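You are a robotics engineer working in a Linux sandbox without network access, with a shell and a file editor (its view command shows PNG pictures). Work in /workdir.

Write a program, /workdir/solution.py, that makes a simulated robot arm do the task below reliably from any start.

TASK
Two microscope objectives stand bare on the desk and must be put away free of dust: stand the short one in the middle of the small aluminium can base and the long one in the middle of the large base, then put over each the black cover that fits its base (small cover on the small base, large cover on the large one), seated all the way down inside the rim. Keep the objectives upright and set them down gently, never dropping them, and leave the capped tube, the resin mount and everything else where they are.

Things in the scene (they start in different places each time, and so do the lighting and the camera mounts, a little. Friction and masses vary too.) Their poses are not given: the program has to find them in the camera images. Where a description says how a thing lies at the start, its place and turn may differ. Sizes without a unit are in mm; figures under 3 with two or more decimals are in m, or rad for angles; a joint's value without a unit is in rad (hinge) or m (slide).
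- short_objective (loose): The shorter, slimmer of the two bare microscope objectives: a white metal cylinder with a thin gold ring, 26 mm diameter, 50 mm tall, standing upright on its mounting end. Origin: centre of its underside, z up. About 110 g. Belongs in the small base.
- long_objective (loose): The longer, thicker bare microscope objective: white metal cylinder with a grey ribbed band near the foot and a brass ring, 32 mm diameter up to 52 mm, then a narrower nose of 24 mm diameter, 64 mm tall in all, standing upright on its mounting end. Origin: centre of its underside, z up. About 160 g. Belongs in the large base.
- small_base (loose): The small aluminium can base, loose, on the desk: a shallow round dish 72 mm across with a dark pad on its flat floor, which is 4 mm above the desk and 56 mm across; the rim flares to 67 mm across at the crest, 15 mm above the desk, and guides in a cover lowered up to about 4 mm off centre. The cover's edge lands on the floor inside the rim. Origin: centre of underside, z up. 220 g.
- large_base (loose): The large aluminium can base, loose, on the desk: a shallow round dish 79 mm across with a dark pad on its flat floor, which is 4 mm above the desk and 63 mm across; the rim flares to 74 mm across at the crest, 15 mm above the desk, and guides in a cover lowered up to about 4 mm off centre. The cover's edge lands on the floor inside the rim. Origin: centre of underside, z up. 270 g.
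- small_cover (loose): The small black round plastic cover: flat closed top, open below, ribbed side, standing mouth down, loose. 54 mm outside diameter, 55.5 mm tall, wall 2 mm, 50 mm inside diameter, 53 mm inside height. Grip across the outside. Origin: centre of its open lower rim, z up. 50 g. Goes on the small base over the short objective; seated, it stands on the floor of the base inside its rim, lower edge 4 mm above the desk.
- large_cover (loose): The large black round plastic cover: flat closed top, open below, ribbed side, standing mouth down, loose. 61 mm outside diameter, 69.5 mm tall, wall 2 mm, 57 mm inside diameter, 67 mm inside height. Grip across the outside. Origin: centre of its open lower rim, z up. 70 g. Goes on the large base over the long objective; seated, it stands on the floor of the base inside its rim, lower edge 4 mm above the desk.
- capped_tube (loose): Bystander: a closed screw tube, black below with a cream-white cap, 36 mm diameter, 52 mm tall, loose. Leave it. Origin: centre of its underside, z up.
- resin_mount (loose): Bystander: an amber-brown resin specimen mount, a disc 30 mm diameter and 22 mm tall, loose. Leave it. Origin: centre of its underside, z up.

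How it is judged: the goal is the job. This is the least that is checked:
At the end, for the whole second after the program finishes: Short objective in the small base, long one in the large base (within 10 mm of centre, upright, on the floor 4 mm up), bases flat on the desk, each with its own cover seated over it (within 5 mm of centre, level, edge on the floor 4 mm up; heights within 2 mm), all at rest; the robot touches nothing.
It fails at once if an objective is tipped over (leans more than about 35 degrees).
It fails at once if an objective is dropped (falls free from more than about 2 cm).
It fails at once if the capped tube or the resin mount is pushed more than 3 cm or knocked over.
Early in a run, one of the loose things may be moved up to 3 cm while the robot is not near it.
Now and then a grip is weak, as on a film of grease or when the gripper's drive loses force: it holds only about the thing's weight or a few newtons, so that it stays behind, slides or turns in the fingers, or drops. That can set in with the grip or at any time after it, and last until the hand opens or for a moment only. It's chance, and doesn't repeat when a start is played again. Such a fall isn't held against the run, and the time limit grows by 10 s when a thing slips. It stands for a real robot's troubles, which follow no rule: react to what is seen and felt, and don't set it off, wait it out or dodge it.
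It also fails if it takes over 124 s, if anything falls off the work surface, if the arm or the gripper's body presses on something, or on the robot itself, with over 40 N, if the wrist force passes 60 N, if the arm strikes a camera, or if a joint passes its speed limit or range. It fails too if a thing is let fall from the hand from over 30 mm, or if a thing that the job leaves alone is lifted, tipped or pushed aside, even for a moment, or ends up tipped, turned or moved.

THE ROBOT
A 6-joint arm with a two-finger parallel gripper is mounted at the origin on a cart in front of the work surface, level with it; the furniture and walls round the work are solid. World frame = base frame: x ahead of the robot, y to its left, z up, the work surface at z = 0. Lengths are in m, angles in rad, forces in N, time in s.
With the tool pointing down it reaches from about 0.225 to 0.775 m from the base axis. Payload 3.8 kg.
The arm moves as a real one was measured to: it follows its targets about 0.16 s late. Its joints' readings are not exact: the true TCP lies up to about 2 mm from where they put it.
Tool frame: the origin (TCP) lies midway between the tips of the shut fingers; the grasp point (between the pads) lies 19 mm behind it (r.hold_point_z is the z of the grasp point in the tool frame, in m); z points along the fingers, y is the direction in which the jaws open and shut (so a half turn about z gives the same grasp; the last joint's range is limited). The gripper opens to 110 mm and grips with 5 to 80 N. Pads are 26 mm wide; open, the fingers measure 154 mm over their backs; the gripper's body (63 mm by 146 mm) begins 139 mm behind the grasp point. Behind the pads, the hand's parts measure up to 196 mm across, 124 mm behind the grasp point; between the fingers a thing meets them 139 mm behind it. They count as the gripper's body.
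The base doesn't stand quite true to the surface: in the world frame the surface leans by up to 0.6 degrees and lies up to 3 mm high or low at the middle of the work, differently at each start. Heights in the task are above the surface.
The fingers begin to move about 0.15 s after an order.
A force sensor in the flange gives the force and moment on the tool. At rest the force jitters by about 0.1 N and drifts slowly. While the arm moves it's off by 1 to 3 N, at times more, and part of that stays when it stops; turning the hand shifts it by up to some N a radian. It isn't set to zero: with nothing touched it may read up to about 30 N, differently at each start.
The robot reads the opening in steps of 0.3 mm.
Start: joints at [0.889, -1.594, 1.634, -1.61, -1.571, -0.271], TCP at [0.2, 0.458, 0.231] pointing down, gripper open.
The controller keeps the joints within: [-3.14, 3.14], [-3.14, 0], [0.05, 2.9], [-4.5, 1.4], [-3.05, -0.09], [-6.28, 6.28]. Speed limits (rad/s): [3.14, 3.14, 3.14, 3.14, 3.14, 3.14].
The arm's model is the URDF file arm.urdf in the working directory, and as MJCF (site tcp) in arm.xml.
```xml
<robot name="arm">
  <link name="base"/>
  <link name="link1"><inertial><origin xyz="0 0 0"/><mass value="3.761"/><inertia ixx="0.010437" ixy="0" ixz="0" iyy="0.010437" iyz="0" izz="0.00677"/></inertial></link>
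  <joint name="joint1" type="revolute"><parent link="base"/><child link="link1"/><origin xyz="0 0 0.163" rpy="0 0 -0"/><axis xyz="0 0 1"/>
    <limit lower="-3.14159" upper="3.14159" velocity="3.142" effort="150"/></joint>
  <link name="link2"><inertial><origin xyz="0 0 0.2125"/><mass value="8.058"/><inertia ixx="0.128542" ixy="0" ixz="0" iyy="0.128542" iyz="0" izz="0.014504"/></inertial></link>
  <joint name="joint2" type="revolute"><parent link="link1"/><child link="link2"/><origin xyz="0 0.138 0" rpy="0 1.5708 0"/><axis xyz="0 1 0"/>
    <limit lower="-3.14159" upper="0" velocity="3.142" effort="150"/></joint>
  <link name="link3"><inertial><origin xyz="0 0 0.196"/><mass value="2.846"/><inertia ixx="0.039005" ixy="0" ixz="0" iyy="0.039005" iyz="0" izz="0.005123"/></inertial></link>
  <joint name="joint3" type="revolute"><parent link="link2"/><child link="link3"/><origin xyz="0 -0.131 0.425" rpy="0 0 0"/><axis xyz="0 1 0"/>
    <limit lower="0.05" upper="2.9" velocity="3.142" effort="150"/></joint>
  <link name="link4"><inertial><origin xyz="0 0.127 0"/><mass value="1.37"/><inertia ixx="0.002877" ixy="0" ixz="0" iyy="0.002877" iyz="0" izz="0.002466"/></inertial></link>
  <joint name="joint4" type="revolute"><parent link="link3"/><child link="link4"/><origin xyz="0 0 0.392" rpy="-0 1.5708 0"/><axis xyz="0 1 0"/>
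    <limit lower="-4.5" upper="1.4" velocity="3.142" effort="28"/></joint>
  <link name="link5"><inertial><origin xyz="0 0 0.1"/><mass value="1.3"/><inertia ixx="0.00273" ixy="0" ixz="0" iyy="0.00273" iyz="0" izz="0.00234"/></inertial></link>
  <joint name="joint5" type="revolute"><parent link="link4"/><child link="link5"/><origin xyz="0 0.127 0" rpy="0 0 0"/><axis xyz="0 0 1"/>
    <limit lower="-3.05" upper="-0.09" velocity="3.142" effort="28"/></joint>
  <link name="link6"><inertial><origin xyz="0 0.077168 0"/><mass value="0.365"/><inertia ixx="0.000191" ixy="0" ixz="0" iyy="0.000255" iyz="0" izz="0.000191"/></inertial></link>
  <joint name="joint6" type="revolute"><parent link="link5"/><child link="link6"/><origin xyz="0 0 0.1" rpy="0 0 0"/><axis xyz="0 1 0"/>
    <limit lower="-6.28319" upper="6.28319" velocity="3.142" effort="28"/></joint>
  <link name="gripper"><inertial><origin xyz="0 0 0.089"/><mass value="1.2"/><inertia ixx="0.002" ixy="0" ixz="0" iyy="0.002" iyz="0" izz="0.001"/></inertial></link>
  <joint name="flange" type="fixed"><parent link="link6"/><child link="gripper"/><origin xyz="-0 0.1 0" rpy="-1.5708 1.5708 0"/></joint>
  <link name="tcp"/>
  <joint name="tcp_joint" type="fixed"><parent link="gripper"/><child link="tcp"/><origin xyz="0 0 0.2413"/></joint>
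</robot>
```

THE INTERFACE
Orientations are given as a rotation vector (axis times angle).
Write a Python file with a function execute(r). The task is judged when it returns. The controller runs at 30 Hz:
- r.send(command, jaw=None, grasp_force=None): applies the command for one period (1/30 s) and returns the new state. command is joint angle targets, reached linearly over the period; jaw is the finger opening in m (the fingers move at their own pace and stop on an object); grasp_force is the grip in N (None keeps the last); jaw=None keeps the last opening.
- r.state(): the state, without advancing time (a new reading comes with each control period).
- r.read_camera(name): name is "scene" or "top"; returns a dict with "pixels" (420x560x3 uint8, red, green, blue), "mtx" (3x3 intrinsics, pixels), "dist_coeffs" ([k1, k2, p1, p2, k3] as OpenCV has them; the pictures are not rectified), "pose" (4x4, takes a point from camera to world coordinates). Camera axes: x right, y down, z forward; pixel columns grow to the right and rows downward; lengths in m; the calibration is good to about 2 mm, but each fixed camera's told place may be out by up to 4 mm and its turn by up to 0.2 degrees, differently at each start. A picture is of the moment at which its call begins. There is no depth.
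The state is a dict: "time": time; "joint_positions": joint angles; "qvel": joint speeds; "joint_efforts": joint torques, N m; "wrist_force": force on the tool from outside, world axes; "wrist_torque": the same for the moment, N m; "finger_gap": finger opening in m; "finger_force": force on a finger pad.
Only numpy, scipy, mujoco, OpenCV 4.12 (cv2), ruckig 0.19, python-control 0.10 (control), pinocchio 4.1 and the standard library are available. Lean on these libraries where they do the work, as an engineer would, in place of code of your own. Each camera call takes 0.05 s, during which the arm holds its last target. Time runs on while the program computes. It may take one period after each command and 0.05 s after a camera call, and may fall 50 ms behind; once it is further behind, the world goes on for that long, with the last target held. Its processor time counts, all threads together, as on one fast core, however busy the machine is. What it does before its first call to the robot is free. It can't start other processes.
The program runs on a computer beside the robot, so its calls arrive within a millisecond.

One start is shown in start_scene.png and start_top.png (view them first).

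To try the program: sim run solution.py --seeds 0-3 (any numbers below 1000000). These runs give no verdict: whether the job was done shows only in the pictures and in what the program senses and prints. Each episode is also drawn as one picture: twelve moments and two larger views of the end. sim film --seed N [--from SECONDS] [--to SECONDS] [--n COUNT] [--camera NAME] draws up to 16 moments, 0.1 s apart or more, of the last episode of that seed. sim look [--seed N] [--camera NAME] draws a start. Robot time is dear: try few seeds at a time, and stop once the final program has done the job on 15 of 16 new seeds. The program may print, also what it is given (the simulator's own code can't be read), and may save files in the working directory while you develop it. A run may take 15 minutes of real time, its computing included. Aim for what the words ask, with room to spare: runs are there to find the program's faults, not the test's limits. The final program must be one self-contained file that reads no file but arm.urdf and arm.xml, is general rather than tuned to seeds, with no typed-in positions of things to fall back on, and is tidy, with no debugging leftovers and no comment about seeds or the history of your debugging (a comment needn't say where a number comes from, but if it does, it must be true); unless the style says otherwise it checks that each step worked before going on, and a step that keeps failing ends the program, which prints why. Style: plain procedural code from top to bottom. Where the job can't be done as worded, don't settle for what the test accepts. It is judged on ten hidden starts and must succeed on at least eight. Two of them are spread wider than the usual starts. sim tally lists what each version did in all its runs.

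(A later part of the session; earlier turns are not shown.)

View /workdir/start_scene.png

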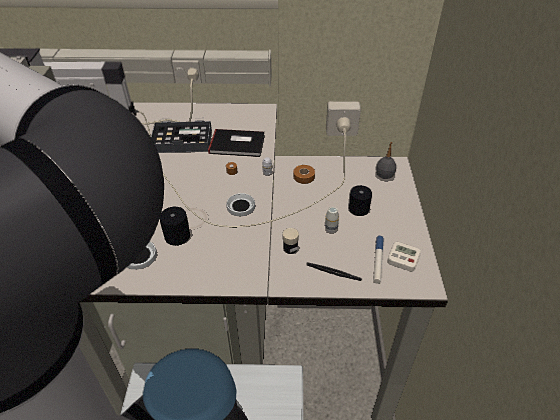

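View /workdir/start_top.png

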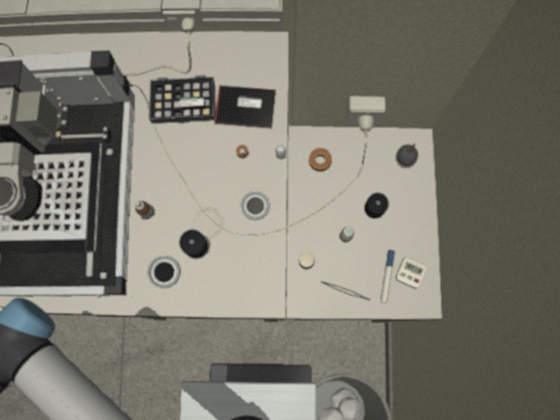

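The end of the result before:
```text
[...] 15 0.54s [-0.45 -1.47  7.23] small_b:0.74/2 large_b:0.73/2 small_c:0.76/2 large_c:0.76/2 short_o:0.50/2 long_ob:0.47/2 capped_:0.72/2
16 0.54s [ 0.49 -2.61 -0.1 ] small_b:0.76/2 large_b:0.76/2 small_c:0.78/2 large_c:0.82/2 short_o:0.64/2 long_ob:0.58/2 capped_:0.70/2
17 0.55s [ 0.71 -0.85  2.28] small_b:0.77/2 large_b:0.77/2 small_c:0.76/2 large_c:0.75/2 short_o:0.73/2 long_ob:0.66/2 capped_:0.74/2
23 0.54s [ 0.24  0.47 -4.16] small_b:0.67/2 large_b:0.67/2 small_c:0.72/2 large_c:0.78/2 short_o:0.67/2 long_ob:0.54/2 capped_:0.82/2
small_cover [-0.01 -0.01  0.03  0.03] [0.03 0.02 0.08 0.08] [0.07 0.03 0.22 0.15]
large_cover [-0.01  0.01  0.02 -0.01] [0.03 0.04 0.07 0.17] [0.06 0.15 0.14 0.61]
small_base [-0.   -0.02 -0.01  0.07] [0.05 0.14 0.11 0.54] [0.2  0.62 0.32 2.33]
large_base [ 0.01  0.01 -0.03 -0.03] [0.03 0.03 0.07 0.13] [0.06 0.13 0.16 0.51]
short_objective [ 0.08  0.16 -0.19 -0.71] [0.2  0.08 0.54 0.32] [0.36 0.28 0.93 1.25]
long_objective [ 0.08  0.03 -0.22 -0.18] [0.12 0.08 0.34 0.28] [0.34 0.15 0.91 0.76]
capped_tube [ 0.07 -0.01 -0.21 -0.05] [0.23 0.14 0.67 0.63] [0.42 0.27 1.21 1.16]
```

View /workdir/m0.png

View /workdir/m1.png

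View /workdir/m3.png

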